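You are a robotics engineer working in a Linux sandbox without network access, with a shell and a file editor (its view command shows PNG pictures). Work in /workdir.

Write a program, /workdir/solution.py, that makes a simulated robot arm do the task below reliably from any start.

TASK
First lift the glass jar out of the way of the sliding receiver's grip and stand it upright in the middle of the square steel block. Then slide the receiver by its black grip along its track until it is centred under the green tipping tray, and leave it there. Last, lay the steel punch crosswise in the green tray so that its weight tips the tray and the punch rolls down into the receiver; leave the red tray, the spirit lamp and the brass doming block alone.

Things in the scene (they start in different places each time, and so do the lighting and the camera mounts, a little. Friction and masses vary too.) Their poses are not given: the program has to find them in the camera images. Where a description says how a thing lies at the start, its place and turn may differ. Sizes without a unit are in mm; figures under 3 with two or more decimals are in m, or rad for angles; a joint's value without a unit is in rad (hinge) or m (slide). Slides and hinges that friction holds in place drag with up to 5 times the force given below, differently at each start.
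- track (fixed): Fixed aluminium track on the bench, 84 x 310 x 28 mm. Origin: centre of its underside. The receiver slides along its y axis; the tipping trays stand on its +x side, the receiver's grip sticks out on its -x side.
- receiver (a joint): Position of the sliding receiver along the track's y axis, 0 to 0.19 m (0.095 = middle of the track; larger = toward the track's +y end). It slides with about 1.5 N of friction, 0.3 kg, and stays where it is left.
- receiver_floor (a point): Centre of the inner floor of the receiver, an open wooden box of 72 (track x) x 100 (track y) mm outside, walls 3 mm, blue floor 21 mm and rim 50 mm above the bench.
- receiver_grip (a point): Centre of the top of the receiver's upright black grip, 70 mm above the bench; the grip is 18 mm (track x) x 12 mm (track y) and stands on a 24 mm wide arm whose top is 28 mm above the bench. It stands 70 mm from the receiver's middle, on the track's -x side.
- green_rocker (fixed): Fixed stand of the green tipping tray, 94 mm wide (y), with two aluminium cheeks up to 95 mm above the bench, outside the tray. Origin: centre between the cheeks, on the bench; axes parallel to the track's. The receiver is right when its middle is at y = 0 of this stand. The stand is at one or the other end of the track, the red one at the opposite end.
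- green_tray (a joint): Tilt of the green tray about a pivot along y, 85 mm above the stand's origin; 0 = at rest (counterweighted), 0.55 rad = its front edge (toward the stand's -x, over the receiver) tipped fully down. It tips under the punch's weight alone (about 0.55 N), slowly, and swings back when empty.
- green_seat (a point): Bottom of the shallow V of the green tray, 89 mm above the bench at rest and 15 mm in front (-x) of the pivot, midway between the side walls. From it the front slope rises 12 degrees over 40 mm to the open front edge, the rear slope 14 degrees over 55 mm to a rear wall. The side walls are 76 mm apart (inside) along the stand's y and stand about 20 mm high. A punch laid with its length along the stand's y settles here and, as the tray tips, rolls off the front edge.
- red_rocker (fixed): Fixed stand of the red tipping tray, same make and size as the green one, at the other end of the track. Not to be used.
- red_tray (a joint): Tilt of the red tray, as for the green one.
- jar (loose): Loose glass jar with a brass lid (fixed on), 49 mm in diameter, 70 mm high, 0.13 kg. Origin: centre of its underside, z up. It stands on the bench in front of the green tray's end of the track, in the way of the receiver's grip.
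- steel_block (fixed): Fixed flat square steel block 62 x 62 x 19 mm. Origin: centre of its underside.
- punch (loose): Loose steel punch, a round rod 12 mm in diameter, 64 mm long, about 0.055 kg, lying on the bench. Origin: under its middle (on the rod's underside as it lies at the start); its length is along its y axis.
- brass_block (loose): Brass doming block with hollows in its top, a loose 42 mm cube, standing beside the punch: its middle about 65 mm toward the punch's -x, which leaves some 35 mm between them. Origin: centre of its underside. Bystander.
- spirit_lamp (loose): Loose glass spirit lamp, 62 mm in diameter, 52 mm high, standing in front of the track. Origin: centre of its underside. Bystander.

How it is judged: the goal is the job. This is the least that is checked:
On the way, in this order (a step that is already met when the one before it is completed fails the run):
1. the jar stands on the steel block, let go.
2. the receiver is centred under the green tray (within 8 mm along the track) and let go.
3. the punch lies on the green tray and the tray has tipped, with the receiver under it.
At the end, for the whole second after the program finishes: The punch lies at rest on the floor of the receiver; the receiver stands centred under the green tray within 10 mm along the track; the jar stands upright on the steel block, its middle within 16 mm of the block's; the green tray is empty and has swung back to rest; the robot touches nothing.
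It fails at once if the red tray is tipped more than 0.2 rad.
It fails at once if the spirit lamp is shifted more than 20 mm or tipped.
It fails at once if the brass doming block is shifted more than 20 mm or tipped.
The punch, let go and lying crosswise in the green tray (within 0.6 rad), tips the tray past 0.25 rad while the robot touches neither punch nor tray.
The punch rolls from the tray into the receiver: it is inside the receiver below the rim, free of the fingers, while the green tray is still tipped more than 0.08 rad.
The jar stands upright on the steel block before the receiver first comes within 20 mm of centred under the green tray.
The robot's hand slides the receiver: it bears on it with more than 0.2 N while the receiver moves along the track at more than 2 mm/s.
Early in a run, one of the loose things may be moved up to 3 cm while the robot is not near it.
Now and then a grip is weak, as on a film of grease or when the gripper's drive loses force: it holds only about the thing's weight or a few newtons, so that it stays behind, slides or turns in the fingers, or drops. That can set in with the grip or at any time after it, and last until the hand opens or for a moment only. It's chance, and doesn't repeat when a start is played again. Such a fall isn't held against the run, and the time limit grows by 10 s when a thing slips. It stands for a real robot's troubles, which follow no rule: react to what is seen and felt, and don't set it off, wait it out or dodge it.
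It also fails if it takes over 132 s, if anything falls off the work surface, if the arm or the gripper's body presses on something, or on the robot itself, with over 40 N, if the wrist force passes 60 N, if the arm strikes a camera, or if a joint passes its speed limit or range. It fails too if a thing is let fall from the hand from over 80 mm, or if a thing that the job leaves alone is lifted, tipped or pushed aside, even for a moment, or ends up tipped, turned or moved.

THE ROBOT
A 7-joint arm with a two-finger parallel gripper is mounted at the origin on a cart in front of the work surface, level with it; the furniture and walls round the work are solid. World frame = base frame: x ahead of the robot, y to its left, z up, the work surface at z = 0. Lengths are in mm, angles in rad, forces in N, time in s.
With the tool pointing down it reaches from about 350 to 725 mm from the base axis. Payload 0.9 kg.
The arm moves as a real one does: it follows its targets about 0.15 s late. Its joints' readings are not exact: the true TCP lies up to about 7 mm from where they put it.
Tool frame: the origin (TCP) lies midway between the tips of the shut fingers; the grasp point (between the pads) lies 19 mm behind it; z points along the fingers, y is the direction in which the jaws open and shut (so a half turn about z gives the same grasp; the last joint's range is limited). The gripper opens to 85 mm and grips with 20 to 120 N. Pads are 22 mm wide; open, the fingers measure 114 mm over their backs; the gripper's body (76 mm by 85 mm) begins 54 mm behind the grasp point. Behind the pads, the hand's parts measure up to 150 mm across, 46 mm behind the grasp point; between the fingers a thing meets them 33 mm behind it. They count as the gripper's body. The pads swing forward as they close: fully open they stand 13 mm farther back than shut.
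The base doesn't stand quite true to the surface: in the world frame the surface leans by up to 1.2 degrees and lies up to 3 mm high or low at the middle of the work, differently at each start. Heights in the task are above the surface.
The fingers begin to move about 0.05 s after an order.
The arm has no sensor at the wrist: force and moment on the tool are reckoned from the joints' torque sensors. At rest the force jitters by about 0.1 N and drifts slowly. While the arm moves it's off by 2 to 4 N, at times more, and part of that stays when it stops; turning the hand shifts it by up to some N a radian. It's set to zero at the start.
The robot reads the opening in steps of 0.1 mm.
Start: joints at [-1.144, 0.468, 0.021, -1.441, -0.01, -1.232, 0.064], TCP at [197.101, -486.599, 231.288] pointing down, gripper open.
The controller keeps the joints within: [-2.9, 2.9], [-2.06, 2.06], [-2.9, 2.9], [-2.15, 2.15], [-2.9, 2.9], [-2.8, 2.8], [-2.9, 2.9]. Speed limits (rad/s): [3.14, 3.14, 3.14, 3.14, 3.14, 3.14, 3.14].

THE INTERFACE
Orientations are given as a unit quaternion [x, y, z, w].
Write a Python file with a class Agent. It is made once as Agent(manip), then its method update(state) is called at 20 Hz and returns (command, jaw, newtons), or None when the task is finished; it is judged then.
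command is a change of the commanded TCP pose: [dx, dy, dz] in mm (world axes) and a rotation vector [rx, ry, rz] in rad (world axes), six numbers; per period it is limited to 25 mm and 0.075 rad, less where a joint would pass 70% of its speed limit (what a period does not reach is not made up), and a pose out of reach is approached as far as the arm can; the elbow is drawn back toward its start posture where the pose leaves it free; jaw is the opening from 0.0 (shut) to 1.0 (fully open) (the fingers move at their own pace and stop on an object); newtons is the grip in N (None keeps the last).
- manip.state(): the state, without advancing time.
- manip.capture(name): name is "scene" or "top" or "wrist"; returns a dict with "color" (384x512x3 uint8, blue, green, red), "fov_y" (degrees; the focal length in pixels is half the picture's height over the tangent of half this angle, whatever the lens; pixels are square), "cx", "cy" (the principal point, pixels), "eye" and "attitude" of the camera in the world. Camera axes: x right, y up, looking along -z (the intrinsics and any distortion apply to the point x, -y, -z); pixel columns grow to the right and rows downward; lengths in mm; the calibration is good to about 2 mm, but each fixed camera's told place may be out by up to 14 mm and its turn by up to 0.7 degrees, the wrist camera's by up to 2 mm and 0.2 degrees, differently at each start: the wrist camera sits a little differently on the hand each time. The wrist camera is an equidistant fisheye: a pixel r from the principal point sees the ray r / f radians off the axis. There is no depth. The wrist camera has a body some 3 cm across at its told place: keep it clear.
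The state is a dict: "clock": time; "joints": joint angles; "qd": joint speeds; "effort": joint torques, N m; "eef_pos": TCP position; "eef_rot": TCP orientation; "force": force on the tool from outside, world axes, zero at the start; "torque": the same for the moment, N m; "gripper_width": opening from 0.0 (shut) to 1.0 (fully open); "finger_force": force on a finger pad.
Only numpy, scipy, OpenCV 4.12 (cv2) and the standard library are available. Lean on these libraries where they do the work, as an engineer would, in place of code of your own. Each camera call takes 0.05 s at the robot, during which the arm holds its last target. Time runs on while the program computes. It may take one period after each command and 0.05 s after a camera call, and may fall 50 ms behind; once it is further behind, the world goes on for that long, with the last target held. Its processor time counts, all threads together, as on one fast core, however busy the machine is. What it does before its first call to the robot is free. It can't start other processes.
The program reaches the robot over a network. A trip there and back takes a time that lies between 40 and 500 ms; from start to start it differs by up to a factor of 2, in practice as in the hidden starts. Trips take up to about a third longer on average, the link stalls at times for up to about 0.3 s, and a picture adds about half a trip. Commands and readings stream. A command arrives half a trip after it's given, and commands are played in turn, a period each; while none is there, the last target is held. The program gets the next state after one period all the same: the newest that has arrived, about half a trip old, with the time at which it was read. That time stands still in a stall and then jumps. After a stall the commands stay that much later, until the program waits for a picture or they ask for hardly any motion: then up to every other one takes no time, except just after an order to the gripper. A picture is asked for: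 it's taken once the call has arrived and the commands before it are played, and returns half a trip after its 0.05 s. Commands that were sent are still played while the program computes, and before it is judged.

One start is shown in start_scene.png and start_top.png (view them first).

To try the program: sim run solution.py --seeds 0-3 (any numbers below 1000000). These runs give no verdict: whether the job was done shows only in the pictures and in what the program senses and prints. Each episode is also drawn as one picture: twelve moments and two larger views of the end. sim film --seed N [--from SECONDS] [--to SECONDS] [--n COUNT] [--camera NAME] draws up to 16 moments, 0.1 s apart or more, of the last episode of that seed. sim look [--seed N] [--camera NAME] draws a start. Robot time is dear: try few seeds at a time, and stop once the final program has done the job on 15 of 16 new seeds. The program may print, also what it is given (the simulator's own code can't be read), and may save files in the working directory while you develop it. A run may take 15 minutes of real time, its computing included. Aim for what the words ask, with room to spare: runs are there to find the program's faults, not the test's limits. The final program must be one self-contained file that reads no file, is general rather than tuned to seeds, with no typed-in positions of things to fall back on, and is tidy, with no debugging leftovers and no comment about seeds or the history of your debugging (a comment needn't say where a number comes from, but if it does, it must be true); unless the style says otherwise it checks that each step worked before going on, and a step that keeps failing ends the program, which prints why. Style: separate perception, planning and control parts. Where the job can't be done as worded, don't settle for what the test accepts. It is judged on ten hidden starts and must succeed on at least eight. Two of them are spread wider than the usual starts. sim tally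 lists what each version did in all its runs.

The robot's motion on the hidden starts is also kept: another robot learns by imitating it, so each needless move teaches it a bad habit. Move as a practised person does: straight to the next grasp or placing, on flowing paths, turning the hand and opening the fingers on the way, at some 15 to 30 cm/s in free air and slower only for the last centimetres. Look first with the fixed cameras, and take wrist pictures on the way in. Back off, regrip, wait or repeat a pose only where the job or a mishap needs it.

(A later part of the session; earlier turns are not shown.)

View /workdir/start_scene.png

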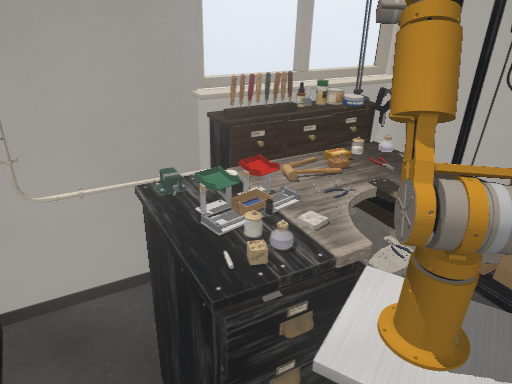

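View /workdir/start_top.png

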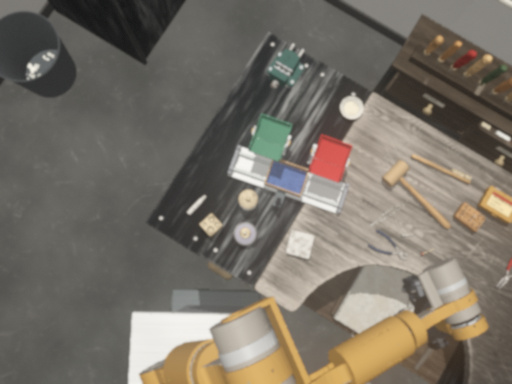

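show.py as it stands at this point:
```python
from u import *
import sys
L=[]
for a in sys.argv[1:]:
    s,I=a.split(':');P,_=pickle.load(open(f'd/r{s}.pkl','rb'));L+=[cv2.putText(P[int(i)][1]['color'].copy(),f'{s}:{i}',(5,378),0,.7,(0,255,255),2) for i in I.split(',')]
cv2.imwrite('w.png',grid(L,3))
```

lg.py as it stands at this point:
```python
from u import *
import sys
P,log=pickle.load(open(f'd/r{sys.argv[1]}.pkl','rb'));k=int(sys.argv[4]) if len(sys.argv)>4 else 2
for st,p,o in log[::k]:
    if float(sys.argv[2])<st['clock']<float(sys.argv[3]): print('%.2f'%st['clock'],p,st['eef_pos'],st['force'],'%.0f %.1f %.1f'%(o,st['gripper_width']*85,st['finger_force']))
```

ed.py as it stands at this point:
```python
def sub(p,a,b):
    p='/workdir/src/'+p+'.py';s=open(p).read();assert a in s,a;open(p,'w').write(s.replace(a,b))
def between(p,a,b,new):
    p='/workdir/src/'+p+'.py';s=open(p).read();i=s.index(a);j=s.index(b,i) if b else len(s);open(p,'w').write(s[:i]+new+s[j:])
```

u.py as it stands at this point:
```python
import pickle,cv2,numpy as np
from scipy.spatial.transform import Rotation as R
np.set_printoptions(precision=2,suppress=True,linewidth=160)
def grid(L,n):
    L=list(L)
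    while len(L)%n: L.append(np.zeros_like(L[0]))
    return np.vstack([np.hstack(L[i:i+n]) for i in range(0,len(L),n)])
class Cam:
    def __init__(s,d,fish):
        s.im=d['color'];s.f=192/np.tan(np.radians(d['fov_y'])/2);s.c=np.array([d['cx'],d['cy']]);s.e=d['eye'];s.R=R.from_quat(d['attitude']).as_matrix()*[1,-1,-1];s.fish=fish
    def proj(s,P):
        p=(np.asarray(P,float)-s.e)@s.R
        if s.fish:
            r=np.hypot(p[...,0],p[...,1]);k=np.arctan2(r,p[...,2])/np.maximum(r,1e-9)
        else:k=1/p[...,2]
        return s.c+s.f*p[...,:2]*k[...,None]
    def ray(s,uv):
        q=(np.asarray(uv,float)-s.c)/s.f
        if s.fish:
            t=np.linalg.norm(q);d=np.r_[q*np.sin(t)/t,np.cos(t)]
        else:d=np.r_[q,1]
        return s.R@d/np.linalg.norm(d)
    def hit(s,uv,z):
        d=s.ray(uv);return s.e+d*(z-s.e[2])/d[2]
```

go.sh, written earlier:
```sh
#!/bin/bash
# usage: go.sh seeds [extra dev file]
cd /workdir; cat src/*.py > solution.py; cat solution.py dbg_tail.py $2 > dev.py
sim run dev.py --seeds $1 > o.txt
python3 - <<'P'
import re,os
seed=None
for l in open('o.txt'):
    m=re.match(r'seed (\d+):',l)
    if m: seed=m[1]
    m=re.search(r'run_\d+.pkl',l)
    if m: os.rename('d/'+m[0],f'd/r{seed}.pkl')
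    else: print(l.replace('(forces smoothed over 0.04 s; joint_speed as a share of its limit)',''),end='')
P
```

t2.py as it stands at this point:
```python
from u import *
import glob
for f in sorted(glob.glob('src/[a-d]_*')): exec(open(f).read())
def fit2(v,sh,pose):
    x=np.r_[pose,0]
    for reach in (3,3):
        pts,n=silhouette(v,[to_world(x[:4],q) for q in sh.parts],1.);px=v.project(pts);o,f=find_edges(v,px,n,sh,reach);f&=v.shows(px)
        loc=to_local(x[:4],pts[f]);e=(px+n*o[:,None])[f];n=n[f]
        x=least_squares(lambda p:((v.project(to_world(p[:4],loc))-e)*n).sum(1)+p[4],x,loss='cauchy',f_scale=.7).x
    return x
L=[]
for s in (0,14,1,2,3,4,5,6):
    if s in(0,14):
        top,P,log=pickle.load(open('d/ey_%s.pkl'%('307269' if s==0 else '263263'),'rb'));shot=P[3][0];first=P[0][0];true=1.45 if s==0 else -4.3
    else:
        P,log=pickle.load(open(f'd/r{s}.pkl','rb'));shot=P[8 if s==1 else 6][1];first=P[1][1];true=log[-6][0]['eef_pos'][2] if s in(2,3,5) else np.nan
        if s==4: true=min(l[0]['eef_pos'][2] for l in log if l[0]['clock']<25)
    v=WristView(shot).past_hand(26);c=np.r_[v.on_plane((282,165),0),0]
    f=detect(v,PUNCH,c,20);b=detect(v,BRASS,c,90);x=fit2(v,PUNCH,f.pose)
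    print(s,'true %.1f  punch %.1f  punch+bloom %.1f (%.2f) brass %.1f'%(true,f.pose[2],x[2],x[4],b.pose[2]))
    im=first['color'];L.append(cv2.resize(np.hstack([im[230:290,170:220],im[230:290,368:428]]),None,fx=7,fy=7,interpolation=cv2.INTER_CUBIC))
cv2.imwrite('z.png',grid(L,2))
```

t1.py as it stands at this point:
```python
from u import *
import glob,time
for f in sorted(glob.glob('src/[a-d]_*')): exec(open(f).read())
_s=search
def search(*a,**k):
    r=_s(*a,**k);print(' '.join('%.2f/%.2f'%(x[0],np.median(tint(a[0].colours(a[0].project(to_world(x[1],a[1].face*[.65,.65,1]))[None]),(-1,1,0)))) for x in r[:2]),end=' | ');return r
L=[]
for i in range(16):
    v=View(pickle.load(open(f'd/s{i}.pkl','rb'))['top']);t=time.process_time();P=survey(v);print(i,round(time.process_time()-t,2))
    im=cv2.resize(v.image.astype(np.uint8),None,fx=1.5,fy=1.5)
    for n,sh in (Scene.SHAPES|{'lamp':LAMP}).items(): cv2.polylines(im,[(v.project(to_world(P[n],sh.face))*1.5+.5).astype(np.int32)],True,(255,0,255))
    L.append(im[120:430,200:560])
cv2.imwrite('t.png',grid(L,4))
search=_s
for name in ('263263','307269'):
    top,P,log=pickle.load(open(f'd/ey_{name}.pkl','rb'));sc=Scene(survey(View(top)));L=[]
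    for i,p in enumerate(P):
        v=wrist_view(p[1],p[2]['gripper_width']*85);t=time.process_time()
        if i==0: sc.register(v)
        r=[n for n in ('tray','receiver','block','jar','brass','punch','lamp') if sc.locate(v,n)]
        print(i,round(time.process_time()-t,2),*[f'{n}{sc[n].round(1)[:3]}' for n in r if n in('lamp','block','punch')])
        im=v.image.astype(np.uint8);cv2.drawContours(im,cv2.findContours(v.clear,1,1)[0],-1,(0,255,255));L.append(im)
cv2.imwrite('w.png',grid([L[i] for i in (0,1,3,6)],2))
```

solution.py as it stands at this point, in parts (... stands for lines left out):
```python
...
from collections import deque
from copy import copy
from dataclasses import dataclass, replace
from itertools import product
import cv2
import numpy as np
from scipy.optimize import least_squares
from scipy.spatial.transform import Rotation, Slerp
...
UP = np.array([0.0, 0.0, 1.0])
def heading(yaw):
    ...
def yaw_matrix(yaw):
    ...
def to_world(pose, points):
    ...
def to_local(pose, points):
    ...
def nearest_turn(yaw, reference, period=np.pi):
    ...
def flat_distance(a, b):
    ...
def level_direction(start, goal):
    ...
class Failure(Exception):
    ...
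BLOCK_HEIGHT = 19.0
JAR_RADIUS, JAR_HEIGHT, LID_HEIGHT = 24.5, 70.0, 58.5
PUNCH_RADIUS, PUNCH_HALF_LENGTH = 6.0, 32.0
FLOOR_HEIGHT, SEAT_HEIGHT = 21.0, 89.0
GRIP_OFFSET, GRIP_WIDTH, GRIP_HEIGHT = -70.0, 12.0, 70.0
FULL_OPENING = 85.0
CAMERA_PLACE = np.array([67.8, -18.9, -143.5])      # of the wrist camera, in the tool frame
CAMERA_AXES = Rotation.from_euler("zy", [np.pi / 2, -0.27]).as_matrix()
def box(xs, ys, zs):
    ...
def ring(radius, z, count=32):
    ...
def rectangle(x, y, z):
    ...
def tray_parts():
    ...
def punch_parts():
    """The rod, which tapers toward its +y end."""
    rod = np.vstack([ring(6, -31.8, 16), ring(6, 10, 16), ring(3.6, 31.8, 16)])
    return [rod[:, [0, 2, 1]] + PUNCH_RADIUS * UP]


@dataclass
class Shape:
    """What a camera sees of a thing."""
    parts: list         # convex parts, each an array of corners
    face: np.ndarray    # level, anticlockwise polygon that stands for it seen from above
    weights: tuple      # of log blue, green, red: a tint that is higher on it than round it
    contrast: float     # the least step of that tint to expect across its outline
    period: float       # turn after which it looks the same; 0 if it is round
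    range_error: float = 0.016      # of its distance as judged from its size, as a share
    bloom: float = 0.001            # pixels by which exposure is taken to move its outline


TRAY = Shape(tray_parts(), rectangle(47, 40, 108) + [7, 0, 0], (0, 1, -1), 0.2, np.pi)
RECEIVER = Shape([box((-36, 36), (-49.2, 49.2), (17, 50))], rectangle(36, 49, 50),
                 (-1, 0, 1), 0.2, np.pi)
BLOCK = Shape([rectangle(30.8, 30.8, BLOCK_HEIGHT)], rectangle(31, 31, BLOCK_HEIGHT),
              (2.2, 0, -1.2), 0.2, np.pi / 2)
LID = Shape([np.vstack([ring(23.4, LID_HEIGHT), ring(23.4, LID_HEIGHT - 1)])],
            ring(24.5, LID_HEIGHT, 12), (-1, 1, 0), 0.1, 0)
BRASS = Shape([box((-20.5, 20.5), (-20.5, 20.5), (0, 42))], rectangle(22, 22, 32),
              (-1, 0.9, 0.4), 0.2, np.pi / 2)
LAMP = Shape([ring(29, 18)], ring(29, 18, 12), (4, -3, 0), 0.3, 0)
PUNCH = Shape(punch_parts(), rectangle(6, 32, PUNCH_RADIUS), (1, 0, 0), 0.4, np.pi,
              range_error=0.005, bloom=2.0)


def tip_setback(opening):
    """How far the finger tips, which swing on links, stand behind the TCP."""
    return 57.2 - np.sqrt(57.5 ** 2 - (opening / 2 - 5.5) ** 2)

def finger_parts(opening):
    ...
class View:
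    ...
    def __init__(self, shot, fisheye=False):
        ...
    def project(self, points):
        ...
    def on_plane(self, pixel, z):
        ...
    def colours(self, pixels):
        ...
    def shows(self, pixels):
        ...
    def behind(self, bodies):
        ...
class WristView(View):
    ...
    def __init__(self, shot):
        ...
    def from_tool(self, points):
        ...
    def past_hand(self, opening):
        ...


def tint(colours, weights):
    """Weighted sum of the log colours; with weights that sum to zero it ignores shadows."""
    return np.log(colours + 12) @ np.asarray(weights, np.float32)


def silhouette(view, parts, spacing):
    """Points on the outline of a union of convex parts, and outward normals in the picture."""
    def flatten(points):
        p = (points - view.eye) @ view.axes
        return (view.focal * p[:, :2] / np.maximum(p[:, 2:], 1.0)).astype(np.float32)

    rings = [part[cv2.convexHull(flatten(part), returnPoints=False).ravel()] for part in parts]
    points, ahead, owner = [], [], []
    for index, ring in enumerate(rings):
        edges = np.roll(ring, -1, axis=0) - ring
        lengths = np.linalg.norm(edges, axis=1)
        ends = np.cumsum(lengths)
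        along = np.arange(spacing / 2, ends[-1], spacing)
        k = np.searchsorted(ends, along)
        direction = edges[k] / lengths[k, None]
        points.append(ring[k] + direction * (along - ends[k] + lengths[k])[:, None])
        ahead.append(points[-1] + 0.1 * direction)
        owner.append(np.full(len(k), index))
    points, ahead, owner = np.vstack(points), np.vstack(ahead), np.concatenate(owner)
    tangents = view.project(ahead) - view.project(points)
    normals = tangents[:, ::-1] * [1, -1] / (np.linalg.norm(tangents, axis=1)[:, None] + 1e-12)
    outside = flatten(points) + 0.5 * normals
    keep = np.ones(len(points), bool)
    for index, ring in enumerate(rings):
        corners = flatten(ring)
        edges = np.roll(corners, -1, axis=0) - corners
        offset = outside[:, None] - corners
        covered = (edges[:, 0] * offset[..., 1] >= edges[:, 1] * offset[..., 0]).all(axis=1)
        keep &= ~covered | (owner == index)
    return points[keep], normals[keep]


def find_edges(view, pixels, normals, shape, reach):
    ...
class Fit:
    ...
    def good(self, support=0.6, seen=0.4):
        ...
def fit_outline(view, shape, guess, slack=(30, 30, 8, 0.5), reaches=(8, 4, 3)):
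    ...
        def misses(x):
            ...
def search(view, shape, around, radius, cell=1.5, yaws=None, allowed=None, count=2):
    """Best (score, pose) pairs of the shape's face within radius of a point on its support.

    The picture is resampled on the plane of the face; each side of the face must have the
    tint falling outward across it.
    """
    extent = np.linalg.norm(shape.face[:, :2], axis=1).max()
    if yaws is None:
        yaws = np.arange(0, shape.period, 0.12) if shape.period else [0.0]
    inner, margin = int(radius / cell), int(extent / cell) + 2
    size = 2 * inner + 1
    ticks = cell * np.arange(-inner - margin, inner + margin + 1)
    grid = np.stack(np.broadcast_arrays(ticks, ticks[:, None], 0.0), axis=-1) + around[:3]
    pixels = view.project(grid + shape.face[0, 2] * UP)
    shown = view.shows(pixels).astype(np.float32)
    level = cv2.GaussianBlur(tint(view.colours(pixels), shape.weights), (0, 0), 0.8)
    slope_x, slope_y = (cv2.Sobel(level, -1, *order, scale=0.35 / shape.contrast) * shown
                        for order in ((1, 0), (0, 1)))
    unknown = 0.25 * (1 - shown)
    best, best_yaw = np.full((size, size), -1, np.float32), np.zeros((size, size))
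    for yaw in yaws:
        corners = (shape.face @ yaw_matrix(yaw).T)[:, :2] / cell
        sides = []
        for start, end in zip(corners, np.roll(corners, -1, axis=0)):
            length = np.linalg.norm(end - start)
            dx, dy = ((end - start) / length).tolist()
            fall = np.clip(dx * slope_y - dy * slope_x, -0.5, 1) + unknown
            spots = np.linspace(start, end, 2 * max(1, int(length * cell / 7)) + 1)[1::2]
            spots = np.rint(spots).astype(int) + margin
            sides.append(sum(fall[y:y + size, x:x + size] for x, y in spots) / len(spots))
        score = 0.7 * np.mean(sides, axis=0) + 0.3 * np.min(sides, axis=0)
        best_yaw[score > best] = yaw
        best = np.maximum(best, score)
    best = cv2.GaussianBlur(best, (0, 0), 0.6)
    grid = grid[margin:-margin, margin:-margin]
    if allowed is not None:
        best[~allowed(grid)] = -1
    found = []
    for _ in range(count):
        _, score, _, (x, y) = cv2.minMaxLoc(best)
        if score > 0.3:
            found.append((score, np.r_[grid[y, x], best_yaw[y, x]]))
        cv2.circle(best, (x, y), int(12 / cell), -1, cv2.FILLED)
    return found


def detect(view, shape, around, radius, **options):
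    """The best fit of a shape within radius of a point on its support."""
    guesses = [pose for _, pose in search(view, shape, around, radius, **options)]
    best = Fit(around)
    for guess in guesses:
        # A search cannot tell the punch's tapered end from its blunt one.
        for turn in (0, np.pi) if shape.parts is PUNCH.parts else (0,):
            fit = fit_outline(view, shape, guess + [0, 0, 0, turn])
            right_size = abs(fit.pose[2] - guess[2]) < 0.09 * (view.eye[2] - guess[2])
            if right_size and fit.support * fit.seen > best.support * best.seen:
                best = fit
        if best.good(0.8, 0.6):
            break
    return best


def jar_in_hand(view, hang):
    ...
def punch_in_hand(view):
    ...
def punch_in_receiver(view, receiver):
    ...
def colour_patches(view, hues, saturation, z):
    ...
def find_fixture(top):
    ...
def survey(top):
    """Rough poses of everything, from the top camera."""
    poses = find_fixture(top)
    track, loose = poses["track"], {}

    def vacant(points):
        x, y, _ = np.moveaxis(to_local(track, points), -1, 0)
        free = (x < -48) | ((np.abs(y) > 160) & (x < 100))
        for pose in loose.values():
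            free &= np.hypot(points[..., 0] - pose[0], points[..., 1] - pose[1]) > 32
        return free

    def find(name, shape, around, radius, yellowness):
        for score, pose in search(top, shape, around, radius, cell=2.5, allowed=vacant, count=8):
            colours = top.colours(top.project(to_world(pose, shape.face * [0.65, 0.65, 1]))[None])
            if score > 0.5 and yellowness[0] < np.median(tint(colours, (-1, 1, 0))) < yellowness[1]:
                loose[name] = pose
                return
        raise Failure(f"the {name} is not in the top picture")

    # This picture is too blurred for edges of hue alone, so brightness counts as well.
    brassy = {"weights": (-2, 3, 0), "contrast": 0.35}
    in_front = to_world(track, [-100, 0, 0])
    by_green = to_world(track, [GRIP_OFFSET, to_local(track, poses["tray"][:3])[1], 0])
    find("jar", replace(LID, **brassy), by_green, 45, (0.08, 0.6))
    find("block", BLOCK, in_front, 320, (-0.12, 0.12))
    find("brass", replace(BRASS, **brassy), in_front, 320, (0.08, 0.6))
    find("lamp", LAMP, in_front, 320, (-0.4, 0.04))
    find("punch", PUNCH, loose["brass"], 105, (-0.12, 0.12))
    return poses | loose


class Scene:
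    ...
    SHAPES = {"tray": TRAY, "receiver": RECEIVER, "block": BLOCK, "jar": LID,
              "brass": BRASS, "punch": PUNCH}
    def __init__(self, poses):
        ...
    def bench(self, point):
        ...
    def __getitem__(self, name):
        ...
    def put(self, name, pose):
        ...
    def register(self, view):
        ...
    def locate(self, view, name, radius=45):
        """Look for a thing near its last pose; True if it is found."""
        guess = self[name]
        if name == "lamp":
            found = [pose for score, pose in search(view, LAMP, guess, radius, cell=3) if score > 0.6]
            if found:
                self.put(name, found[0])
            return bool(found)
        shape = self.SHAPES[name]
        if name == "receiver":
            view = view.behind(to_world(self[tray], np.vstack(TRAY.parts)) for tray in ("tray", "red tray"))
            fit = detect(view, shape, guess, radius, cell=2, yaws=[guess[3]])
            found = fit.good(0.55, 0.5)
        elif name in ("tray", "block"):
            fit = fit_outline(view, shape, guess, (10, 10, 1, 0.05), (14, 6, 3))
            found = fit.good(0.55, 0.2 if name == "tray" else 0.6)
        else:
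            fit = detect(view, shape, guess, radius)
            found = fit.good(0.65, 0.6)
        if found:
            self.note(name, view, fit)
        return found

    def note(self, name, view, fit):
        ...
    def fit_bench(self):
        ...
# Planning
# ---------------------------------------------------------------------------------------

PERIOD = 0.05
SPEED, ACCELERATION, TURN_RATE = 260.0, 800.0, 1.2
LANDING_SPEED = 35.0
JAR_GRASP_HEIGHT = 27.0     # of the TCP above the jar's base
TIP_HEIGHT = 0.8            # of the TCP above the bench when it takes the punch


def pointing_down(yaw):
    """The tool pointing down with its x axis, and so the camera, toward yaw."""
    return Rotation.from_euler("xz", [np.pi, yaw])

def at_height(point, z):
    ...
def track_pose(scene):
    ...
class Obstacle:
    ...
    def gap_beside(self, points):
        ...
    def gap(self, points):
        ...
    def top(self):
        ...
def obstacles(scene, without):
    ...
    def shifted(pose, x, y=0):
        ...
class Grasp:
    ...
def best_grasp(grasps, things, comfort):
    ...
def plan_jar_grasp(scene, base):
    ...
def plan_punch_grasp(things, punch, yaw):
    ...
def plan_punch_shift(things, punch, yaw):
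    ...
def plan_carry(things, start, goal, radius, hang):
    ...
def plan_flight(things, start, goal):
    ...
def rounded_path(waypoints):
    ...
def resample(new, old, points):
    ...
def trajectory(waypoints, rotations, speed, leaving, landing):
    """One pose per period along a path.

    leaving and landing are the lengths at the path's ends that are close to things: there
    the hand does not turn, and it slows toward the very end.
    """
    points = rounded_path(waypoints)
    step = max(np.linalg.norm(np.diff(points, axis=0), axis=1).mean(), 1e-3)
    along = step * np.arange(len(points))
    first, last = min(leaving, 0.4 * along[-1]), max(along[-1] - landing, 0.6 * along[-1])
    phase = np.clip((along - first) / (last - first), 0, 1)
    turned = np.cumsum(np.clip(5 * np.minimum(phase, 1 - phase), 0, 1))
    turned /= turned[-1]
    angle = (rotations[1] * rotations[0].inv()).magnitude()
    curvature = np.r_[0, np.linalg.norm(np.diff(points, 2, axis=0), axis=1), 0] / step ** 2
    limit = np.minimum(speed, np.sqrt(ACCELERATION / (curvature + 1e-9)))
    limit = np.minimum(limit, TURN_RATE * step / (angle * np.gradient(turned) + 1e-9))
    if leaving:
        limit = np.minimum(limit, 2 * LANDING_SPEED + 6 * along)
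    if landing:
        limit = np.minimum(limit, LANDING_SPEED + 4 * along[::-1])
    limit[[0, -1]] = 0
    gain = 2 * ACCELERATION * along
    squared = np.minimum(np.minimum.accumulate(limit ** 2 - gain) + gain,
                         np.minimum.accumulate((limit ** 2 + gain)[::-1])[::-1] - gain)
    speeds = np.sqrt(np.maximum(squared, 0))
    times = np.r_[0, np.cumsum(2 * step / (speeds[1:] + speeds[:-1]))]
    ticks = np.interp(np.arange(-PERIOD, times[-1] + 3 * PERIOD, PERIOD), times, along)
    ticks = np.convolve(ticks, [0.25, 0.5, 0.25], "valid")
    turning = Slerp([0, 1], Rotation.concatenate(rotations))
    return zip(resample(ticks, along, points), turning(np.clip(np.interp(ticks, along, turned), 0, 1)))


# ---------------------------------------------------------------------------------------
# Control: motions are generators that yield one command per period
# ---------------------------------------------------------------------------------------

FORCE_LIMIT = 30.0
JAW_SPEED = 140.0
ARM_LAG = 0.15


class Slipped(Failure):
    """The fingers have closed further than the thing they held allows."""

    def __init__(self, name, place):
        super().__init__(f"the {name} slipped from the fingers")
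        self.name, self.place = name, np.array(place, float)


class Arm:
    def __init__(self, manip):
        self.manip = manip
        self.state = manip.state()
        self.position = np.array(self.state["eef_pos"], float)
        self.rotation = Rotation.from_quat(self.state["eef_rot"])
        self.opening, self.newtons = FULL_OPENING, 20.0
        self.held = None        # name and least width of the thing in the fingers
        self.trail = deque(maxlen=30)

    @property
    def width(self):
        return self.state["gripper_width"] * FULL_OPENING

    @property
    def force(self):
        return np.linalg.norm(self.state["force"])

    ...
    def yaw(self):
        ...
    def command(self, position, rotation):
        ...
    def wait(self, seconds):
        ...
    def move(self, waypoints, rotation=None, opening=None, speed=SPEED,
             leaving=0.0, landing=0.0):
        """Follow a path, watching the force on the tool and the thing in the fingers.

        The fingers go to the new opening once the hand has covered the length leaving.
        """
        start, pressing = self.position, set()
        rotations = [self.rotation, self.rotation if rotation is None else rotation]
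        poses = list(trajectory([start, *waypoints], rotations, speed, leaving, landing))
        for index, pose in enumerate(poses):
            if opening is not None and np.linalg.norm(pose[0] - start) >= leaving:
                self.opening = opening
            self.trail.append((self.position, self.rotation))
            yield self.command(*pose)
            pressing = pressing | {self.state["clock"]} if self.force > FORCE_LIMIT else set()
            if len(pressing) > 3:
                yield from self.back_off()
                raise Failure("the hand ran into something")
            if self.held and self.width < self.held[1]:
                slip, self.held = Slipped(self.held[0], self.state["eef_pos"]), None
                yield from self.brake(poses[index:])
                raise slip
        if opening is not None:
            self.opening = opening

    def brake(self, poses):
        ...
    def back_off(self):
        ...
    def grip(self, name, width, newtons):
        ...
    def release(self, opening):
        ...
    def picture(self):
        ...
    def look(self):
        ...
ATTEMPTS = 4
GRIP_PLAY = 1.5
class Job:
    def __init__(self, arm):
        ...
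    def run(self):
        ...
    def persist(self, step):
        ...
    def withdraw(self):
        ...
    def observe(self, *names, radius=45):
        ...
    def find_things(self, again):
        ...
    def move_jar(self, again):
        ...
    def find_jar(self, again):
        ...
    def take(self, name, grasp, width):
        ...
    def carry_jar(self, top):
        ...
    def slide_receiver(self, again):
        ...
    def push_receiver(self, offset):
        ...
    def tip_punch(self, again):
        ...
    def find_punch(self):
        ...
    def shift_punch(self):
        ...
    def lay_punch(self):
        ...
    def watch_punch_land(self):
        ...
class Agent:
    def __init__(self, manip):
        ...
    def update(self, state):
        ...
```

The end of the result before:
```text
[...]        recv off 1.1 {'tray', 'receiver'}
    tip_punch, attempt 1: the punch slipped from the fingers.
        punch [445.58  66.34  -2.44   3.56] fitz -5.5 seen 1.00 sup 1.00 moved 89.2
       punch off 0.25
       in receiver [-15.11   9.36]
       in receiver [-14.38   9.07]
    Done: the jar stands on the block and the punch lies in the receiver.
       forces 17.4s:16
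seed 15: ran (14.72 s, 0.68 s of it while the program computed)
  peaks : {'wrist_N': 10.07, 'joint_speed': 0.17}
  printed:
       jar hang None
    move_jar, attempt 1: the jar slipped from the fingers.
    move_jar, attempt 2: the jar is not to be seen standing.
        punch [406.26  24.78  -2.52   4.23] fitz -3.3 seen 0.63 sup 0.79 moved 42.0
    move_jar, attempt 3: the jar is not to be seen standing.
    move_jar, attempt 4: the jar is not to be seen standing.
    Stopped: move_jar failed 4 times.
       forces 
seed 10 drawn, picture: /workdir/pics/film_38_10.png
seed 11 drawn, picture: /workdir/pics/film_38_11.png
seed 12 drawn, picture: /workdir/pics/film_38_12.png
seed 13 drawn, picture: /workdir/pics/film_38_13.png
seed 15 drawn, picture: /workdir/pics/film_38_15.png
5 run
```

```bash
cd /workdir; python3 show.py 11:3,5 12:2,3,5 15:4,6 10:7,8 13:7,8,9; python3 lg.py 10 24.3 25.8;echo; python3 lg.py 10 29.3 31.5
```

View /workdir/w.png

```text
24.46 [466.3   15.95  -7.89] [468.99  16.02  25.84] [ 0.13 -1.91  1.91] 78 77.9 0.0
24.52 [466.3   15.95  -7.89] [468.74  16.47  18.08] [-0.04 -1.88  0.86] 68 77.9 0.0
24.64 [466.3   15.95  -7.89] [467.42  15.73   5.69] [-0.49 -0.61  2.04] 64 77.9 0.0
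24.75 [466.3   15.95  -7.89] [466.91  14.86  -1.82] [-0.54 -0.67  1.34] 60 77.9 0.0
24.86 [466.3   15.95  -7.64] [466.52  15.32  -5.73] [-0.55 -0.76  1.29] 0 77.9 0.0
24.96 [466.44  15.88  -4.5 ] [466.06  15.53  -6.92] [-0.01 -1.35  1.26] 0 76.6 0.0
25.05 [472.33  13.1   -2.2 ] [465.5   15.56  -7.3 ] [ 0.14 -1.33  1.75] 0 67.5 0.0
25.13 [481.9    8.58  -1.92] [465.54  15.95  -7.18] [-4.31  1.55 23.3 ] 0 64.3 11.9
25.25 [489.05   5.2   -2.54] [465.76  16.18  -6.74] [-3.64  1.26 18.39] 0 62.8 29.2
25.33 [492.5    3.57  -4.98] [465.76  16.15  -6.61] [-1.02  0.15  9.11] 0 62.7 31.4
25.46 [492.52   3.56  -7.22] [465.71  15.97  -6.39] [-0.14 -1.1  -0.87] 0 62.6 32.9
25.53 [492.52   3.56  -7.39] [465.88  15.29  -5.48] [-0.48 -0.76 -1.42] 0 62.6 32.9
25.66 [492.52   3.56  -7.39] [474.75  13.27  -1.99] [-1.93  0.25 -0.82] 0 62.6 32.9
25.73 [492.52   3.56  -7.14] [481.5   10.03  -1.31] [-2.21 -1.67 -1.4 ] 76 62.6 32.9

29.32 [493.28   2.87  -2.26] [494.99   2.79  32.09] [-0.21 -0.13 -0.02] 19 26.0 0.0
29.48 [493.28   2.87  -2.26] [493.99   2.37  13.22] [-0.62  0.91  0.81] 14 26.0 0.0
29.59 [493.28   2.87  -2.26] [493.7    2.47   5.19] [-0.61  0.7   0.95] 10 26.0 0.0
29.69 [493.28   2.87  -2.26] [493.51   2.57   0.88] [-0.62 -0.18  0.54] 0 26.0 0.0
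29.79 [493.28   2.87  -0.76] [493.49   2.61  -0.75] [-0.58 -0.22  0.13] 0 26.0 0.0
29.88 [493.28   2.87   7.24] [493.43   2.59  -1.46] [-0.53 -0.06  1.58] 0 20.3 0.5
29.98 [493.28   2.87  23.24] [490.96   3.73  -1.6 ] [-10.34   4.79  28.96] 0 14.2 14.0
30.09 [493.28   2.87  23.24] [489.68   4.32  -1.53] [-12.28   6.37  30.95] 0 10.6 37.1
30.17 [493.28   2.87   7.24] [489.68   4.33  -1.53] [-12.22   6.3   32.05] 0 10.6 37.5
30.29 [493.28   2.87  -0.76] [489.65   4.34  -1.46] [-9.48  5.17 20.71] 0 10.6 34.2
30.38 [493.28   2.87  -2.26] [491.25   3.33  -0.31] [-0.31  0.   -0.99] 0 10.4 29.2
30.48 [493.28   2.87  -1.94] [490.23   2.42   7.62] [ 0.08  1.61 -1.75] 0 10.4 29.2
30.57 [493.28   2.87   1.17] [491.55   2.7   20.36] [-0.21 -0.71  0.65] 0 10.4 29.2
30.68 [493.28   2.87   1.17] [494.75   2.27  21.21] [-1.89  0.29  0.14] 0 10.4 29.2
30.79 [493.28   2.87   1.17] [495.96   2.9    9.81] [-0.16  0.07 -0.65] 0 10.4 29.2
30.85 [493.28   2.87   1.17] [494.51   2.89   4.37] [0.58 0.95 1.04] 0 10.4 29.2
30.98 [493.28   2.87   1.17] [493.43   2.53  -0.5 ] [-0.17  1.27  1.68] 0 10.4 29.2
31.09 [493.28   2.87   1.17] [493.31   2.4   -0.99] [-0.17  1.76  2.05] 0 10.4 29.2
31.18 [493.28   2.87   1.17] [493.24   2.34  -0.87] [0.26 1.72 1.71] 0 10.4 29.2
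31.27 [493.28   2.87   2.68] [493.48   2.41   0.  ] [-0.27  1.63  0.36] 0 10.4 29.2
31.32 [493.28   2.87  10.68] [493.44   2.47   0.52] [-0.27  1.42  0.02] 0 10.4 29.2
31.48 [493.28   2.87  26.67] [493.43   2.55   1.29] [-0.01  1.4  -0.73] 0 10.4 29.2
```

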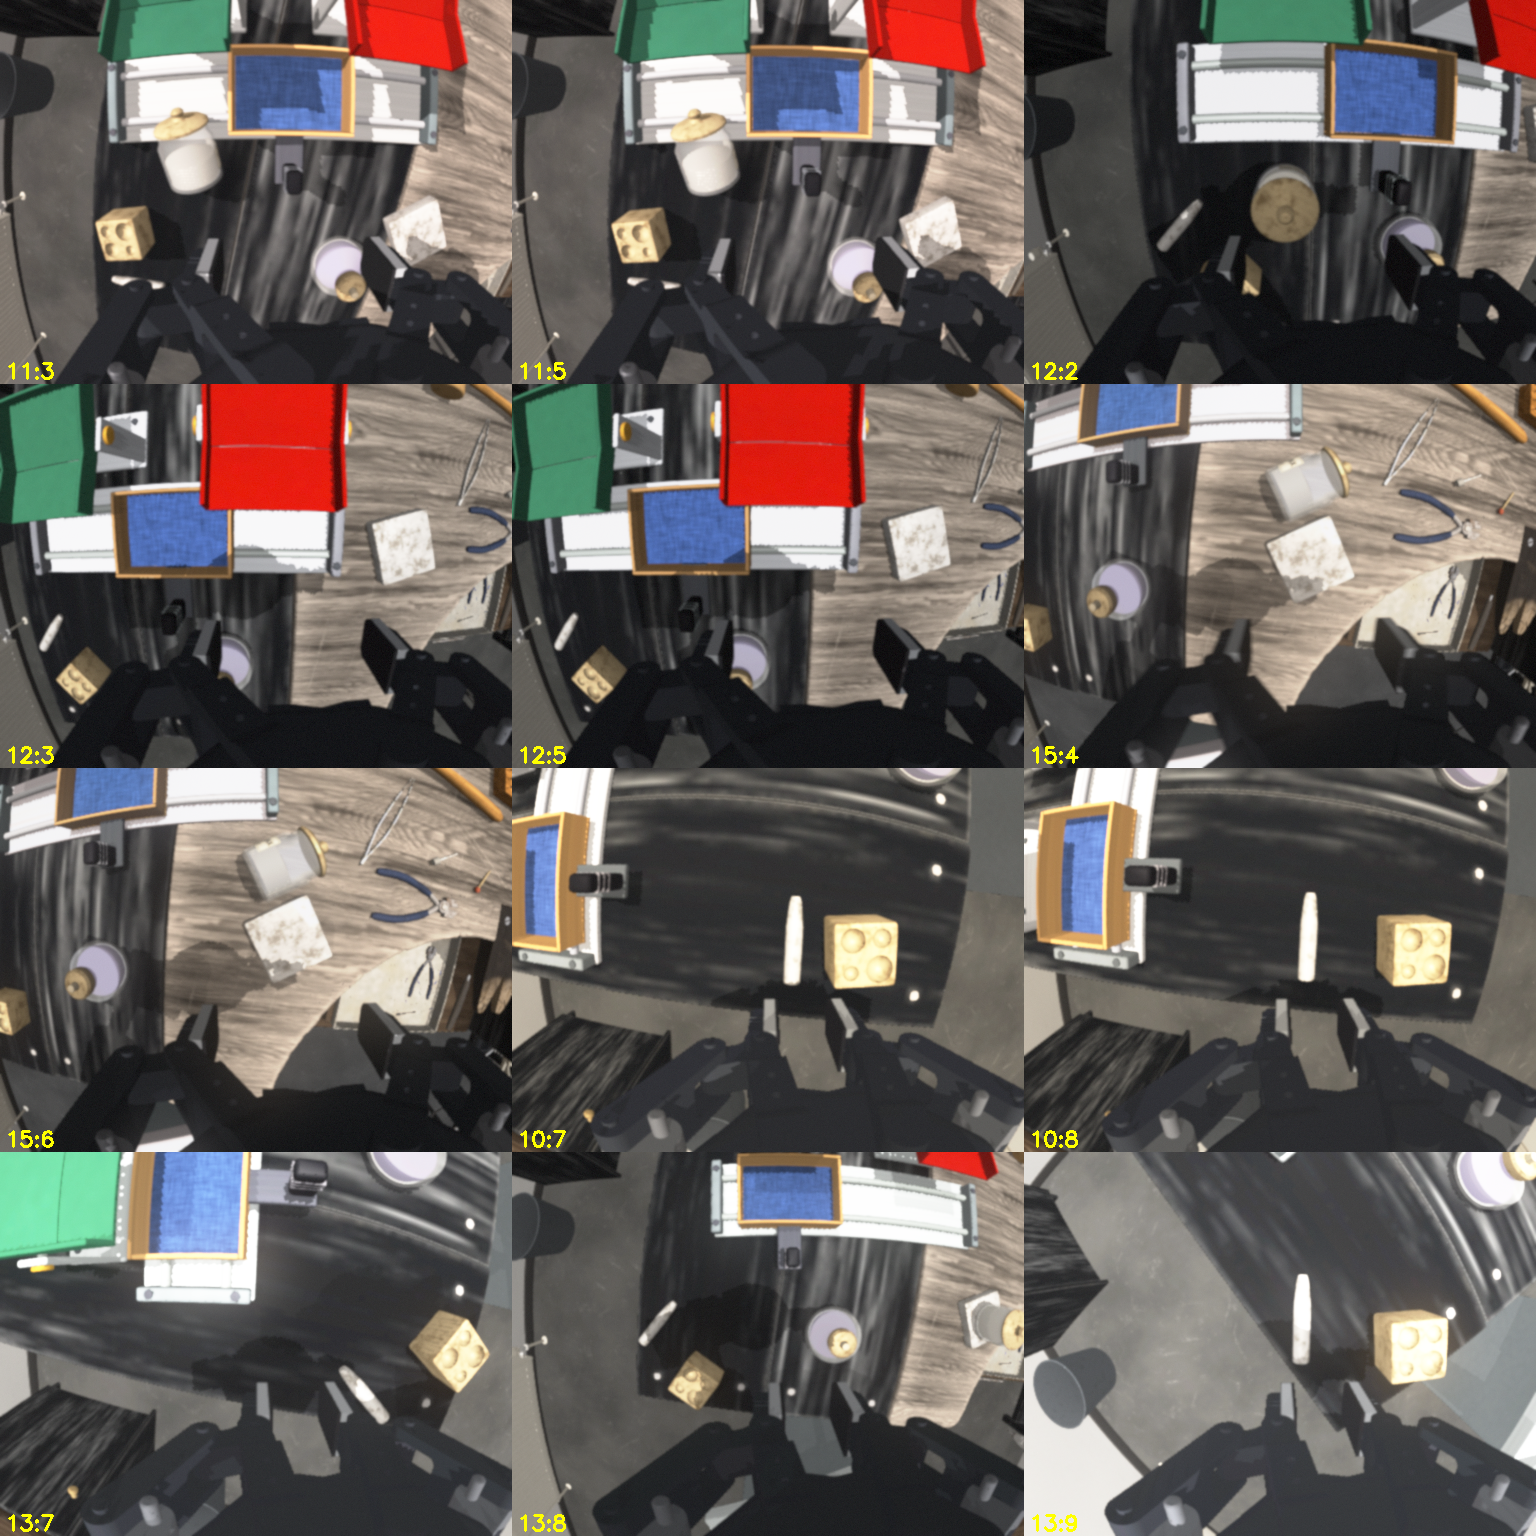

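```bash
cd /workdir; python3 - <<'E'
from ed import *
sub('e_plan',"TIP_HEIGHT = 0.8","TIP_HEIGHT = 1.4")
sub('f_control','''            pressing = pressing | {self.state["clock"]} if self.force > FORCE_LIMIT else set()''','''            pressing = pressing | {self.state["clock"]} if self.resisted else set()''')
sub('f_control','''    def force(self):
        return np.linalg.norm(self.state["force"])''','''    def resisted(self):
        """Whether a large force opposes the motion that is still to come."""
        force = self.state["force"]
        return np.linalg.norm(force) > FORCE_LIMIT and force @ (self.position - self.state["eef_pos"]) < 0''')
sub('b_shapes',"    range_error: float","    yellowness: tuple = (-9, 9)     # range of log(green / blue) on its face\n    range_error: float")
sub('b_shapes',"\n\nTRAY = Shape","\n\nSTEELY, BRASSY = (-0.1, 0.1), (0.07, 0.7)\nTRAY = Shape")
sub('b_shapes',"(2.2, 0, -1.2), 0.2, np.pi / 2)","(2.2, 0, -1.2), 0.2, np.pi / 2, STEELY)")
sub('b_shapes',"(-1, 1, 0), 0.1, 0)","(-1, 1, 0), 0.1, 0, BRASSY)")
sub('b_shapes',"0.4), 0.2, np.pi / 2)","0.4), 0.2, np.pi / 2, BRASSY)")
sub('b_shapes',"0.3, 0)","0.3, 0, (-0.4, 0.04))")
sub('b_shapes',"0.4, np.pi,\n","0.4, np.pi, STEELY,\n")
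between('d_scene',"    for _ in range(count):","def detect",'''    for _ in range(count + 6):
        _, score, _, (x, y) = cv2.minMaxLoc(best)
        if score < 0.3 or len(found) == count:
            break
        pose = np.r_[grid[y, x], best_yaw[y, x]]
        low, high = shape.yellowness
        if low < yellowness(view, to_world(pose, shape.face * [0.65, 0.65, 1])) < high:
            found.append((score, pose))
        cv2.circle(best, (x, y), int(12 / cell), -1, cv2.FILLED)
    return found


''')
sub('c_fit',"def silhouette",'''def yellowness(view, points):
    return np.median(tint(view.colours(view.project(points)[None]), (-1, 1, 0)))


def silhouette''')
between('d_scene',"    def find(name, shape","    # This picture",'''    def find(name, shape, around, radius):
        found = search(top, shape, around, radius, cell=2.5, allowed=vacant, count=1)
        if not found:
            raise Failure(f"the {name} is not in the top picture")
        loose[name] = found[0][1]

''')
for x in (", (0.08, 0.6))",", (-0.12, 0.12))",", (-0.4, 0.04))"): sub('d_scene',x,")")
sub('d_scene',"found = fit.good(0.65, 0.6)",'found = fit.good(0.6 if name == "jar" else 0.78, 0.85)')
E
python3 - <<'E'
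from u import *
import glob
for f in sorted(glob.glob('src/[a-d]_*')): exec(open(f).read())
for i in range(16): P=survey(View(pickle.load(open(f'd/s{i}.pkl','rb'))['top']));print(round(flat_distance(P['punch'],P['brass'])),end=' ')
E
./go.sh 100-111
```

```text
67 68 70 66 67 68 66 71 66 70 68 70 67 71 64 66 seed 100: ran (26.23 s, 0.37 s of it while the program computed)
  peaks : {'wrist_N': 19.59, 'joint_speed': 0.35}
  printed:
       grasp cost 1.6 clear 9.4 open 72
       jar hang [-0.87  0.24 30.06]
       check [-0.15 -0.41  0.35] sup 0.93 seen 1.00
       recv off -0.2 {'tray', 'receiver'}
       punch off 1.0
       in receiver [-17.43   5.82]
       in receiver [-15.27   4.98]
       in receiver [-15.19   5.11]
    Done: the jar stands on the block and the punch lies in the receiver.
       forces 7.2s:18 18.9s:22
seed 101: ran (24.57 s, 0.35 s of it while the program computed)
  peaks : {'wrist_N': 10.9, 'joint_speed': 0.39}
  printed:
       jar hang [-0.67 -0.03 35.61]
       check [-1.42 -4.36 -2.46] sup 0.93 seen 1.00
       recv off -0.8 {'tray', 'receiver'}
       punch off 1.5
       in receiver [-8.28  3.95]
       in receiver [0.74 4.75]
       in receiver [0.76 4.77]
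    Done: the jar stands on the block and the punch lies in the receiver.
       forces 6.2s:18
seed 102: ran (26.32 s, 0.37 s of it while the program computed)
  peaks : {'wrist_N': 13.47, 'joint_speed': 0.39}
  printed:
       jar hang [-0.87  0.14 28.16]
       check [-0.56 -0.46 -2.56] sup 0.88 seen 1.00
       recv off -0.7 {'tray', 'receiver'}
       punch off 1.25
       in receiver [-18.82   5.07]
       in receiver [-14.1    5.98]
       in receiver [-14.14   6.11]
    Done: the jar stands on the block and the punch lies in the receiver.
       forces 6.8s:15 18.7s:16
seed 103: ran (24.83 s, 0.4 s of it while the program computed)
  peaks : {'wrist_N': 8.83, 'joint_speed': 0.4}
  printed:
       jar hang [-1.67  1.18 29.4 ]
       check [ 0.72 -1.28  0.5 ] sup 0.88 seen 1.00
       recv off 0.3 {'receiver', 'tray'}
       punch off 1.25
       in receiver [-25.32  -0.23]
       in receiver [-6.06  0.28]
       in receiver [-6.09  0.26]
    Done: the jar stands on the block and the punch lies in the receiver.
       forces 6.5s:16
seed 104: ran (26.47 s, 0.36 s of it while the program computed)
  peaks : {'wrist_N': 9.68, 'joint_speed': 0.33}
  printed:
       jar hang [-1.62 -0.16 27.4 ]
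       check [ 0.66 -0.15  0.98] sup 0.88 seen 1.00
       recv off -1.1 {'tray', 'receiver'}
       punch off 3.0
       in receiver [-12.94   5.1 ]
       in receiver [-12.31   5.54]
    Done: the jar stands on the block and the punch lies in the receiver.
       forces 
seed 105: ran (26.42 s, 0.4 s of it while the program computed)
  peaks : {'wrist_N': 11.36, 'joint_speed': 0.4}
  printed:
       jar hang [-1.75  2.14 26.49]
       check [-0.06 -2.55  1.35] sup 0.84 seen 1.00
       recv off 1.0 {'receiver', 'tray'}
       punch off 1.0
       in receiver [-15.16   6.93]
       in receiver [-14.9    6.67]
    Done: the jar stands on the block and the punch lies in the receiver.
       forces 19.4s:15
seed 106: ran (24.9 s, 0.36 s of it while the program computed)
  peaks : {'wrist_N': 9.87, 'joint_speed': 0.3}
  printed:
       jar hang [-1.54  0.72 28.89]
       check [ 0.63 -0.48 -2.19] sup 0.91 seen 1.00
       recv off -1.3 {'tray', 'receiver'}
       punch off 2.25
       in receiver [-11.2  -12.52]
       in receiver [-13.47  -8.32]
       in receiver [-13.45  -8.55]
    Done: the jar stands on the block and the punch lies in the receiver.
       forces 
seed 107: ran (26.83 s, 0.34 s of it while the program computed)
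  peaks : {'wrist_N': 16.98, 'joint_speed': 0.4}
  printed:
       jar hang [-0.03  0.54 28.04]
       check [-0.63 -0.34 -1.08] sup 0.85 seen 1.00
       recv off 1.5 {'tray', 'receiver'}
       punch off 0.5
       in receiver [-10.9    6.72]
       in receiver [-6.03  6.65]
       in receiver [-6.02  6.63]
    Done: the jar stands on the block and the punch lies in the receiver.
       forces 7.0s:21 19.6s:19
seed 108: ran (15.97 s, 0.34 s of it while the program computed)
  peaks : {'wrist_N': 10.68, 'joint_speed': 0.18}
  printed:
       jar hang [-1.47  0.5  29.37]
       check [-0.71 -2.44 -4.12] sup 0.85 seen 1.00
       recv off 93.2 {'receiver'}
    slide_receiver, attempt 1: the receiver and the green tray are not both in view.
       recv off 98.7 {'receiver'}
    slide_receiver, attempt 2: the receiver and the green tray are not both in view.
       recv off 98.0 {'receiver'}
    slide_receiver, attempt 3: the receiver and the green tray are not both in view.
       recv off 98.0 {'receiver'}
    slide_receiver, attempt 4: the receiver and the green tray are not both in view.
    Stopped: slide_receiver failed 4 times.
       forces 
seed 109: ran (24.12 s, 0.33 s of it while the program computed)
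  peaks : {'wrist_N': 11.75, 'joint_speed': 0.37}
  printed:
       jar hang [-2.74  2.72 22.22]
       check [-0.62 -0.18  0.88] sup 0.92 seen 1.00
       recv off 0.5 {'tray', 'receiver'}
       punch off 0.0
       in receiver [-20.98  -6.89]
       in receiver [-14.57  -4.55]
       in receiver [-14.55  -4.56]
    Done: the jar stands on the block and the punch lies in the receiver.
       forces 17.3s:16
seed 110: ran (26.66 s, 0.38 s of it while the program computed)
  peaks : {'wrist_N': 11.85, 'joint_speed': 0.43}
  printed:
       jar hang [-1.85  0.58 27.73]
       check [ 0.28 -3.82 -3.52] sup 0.93 seen 1.00
       recv off -1.2 {'receiver', 'tray'}
       punch off 1.0
       in receiver [-12.53   6.6 ]
       in receiver [-4.25  6.43]
       in receiver [-4.27  6.47]
    Done: the jar stands on the block and the punch lies in the receiver.
       forces 
seed 111: ran (29.09 s, 1.2 s of it while the program computed)
  peaks : {'wrist_N': 13.24, 'joint_speed': 0.26}
  printed:
    find_things, attempt 1: the steel block is not where the top camera saw it.
    find_things, attempt 2: the steel block is not where the top camera saw it.
       jar hang [-1.06  0.45 29.04]
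       check [ 0.88 -0.74  2.48] sup 0.96 seen 1.00
       recv off 1.2 {'tray', 'receiver'}
    tip_punch, attempt 1: the punch is not to be seen on the bench.
    tip_punch, attempt 2: the punch is not to be seen on the bench.
    tip_punch, attempt 3: the punch is not to be seen on the bench.
    tip_punch, attempt 4: the punch is not to be seen on the bench.
    Stopped: tip_punch failed 4 times.
       forces 7.9s:16
seed 100 drawn, picture: /workdir/pics/film_50_100.png
seed 101 drawn, picture: /workdir/pics/film_50_101.png
seed 102 drawn, picture: /workdir/pics/film_50_102.png
seed 103 drawn, picture: /workdir/pics/film_50_103.png
seed 104 drawn, picture: /workdir/pics/film_50_104.png
seed 105 drawn, picture: /workdir/pics/film_50_105.png
seed 106 drawn, picture: /workdir/pics/film_50_106.png
seed 107 drawn, picture: /workdir/pics/film_50_107.png
seed 108 drawn, picture: /workdir/pics/film_50_108.png
seed 109 drawn, picture: /workdir/pics/film_50_109.png
seed 110 drawn, picture: /workdir/pics/film_50_110.png
seed 111 drawn, picture: /workdir/pics/film_50_111.png
12 run
```

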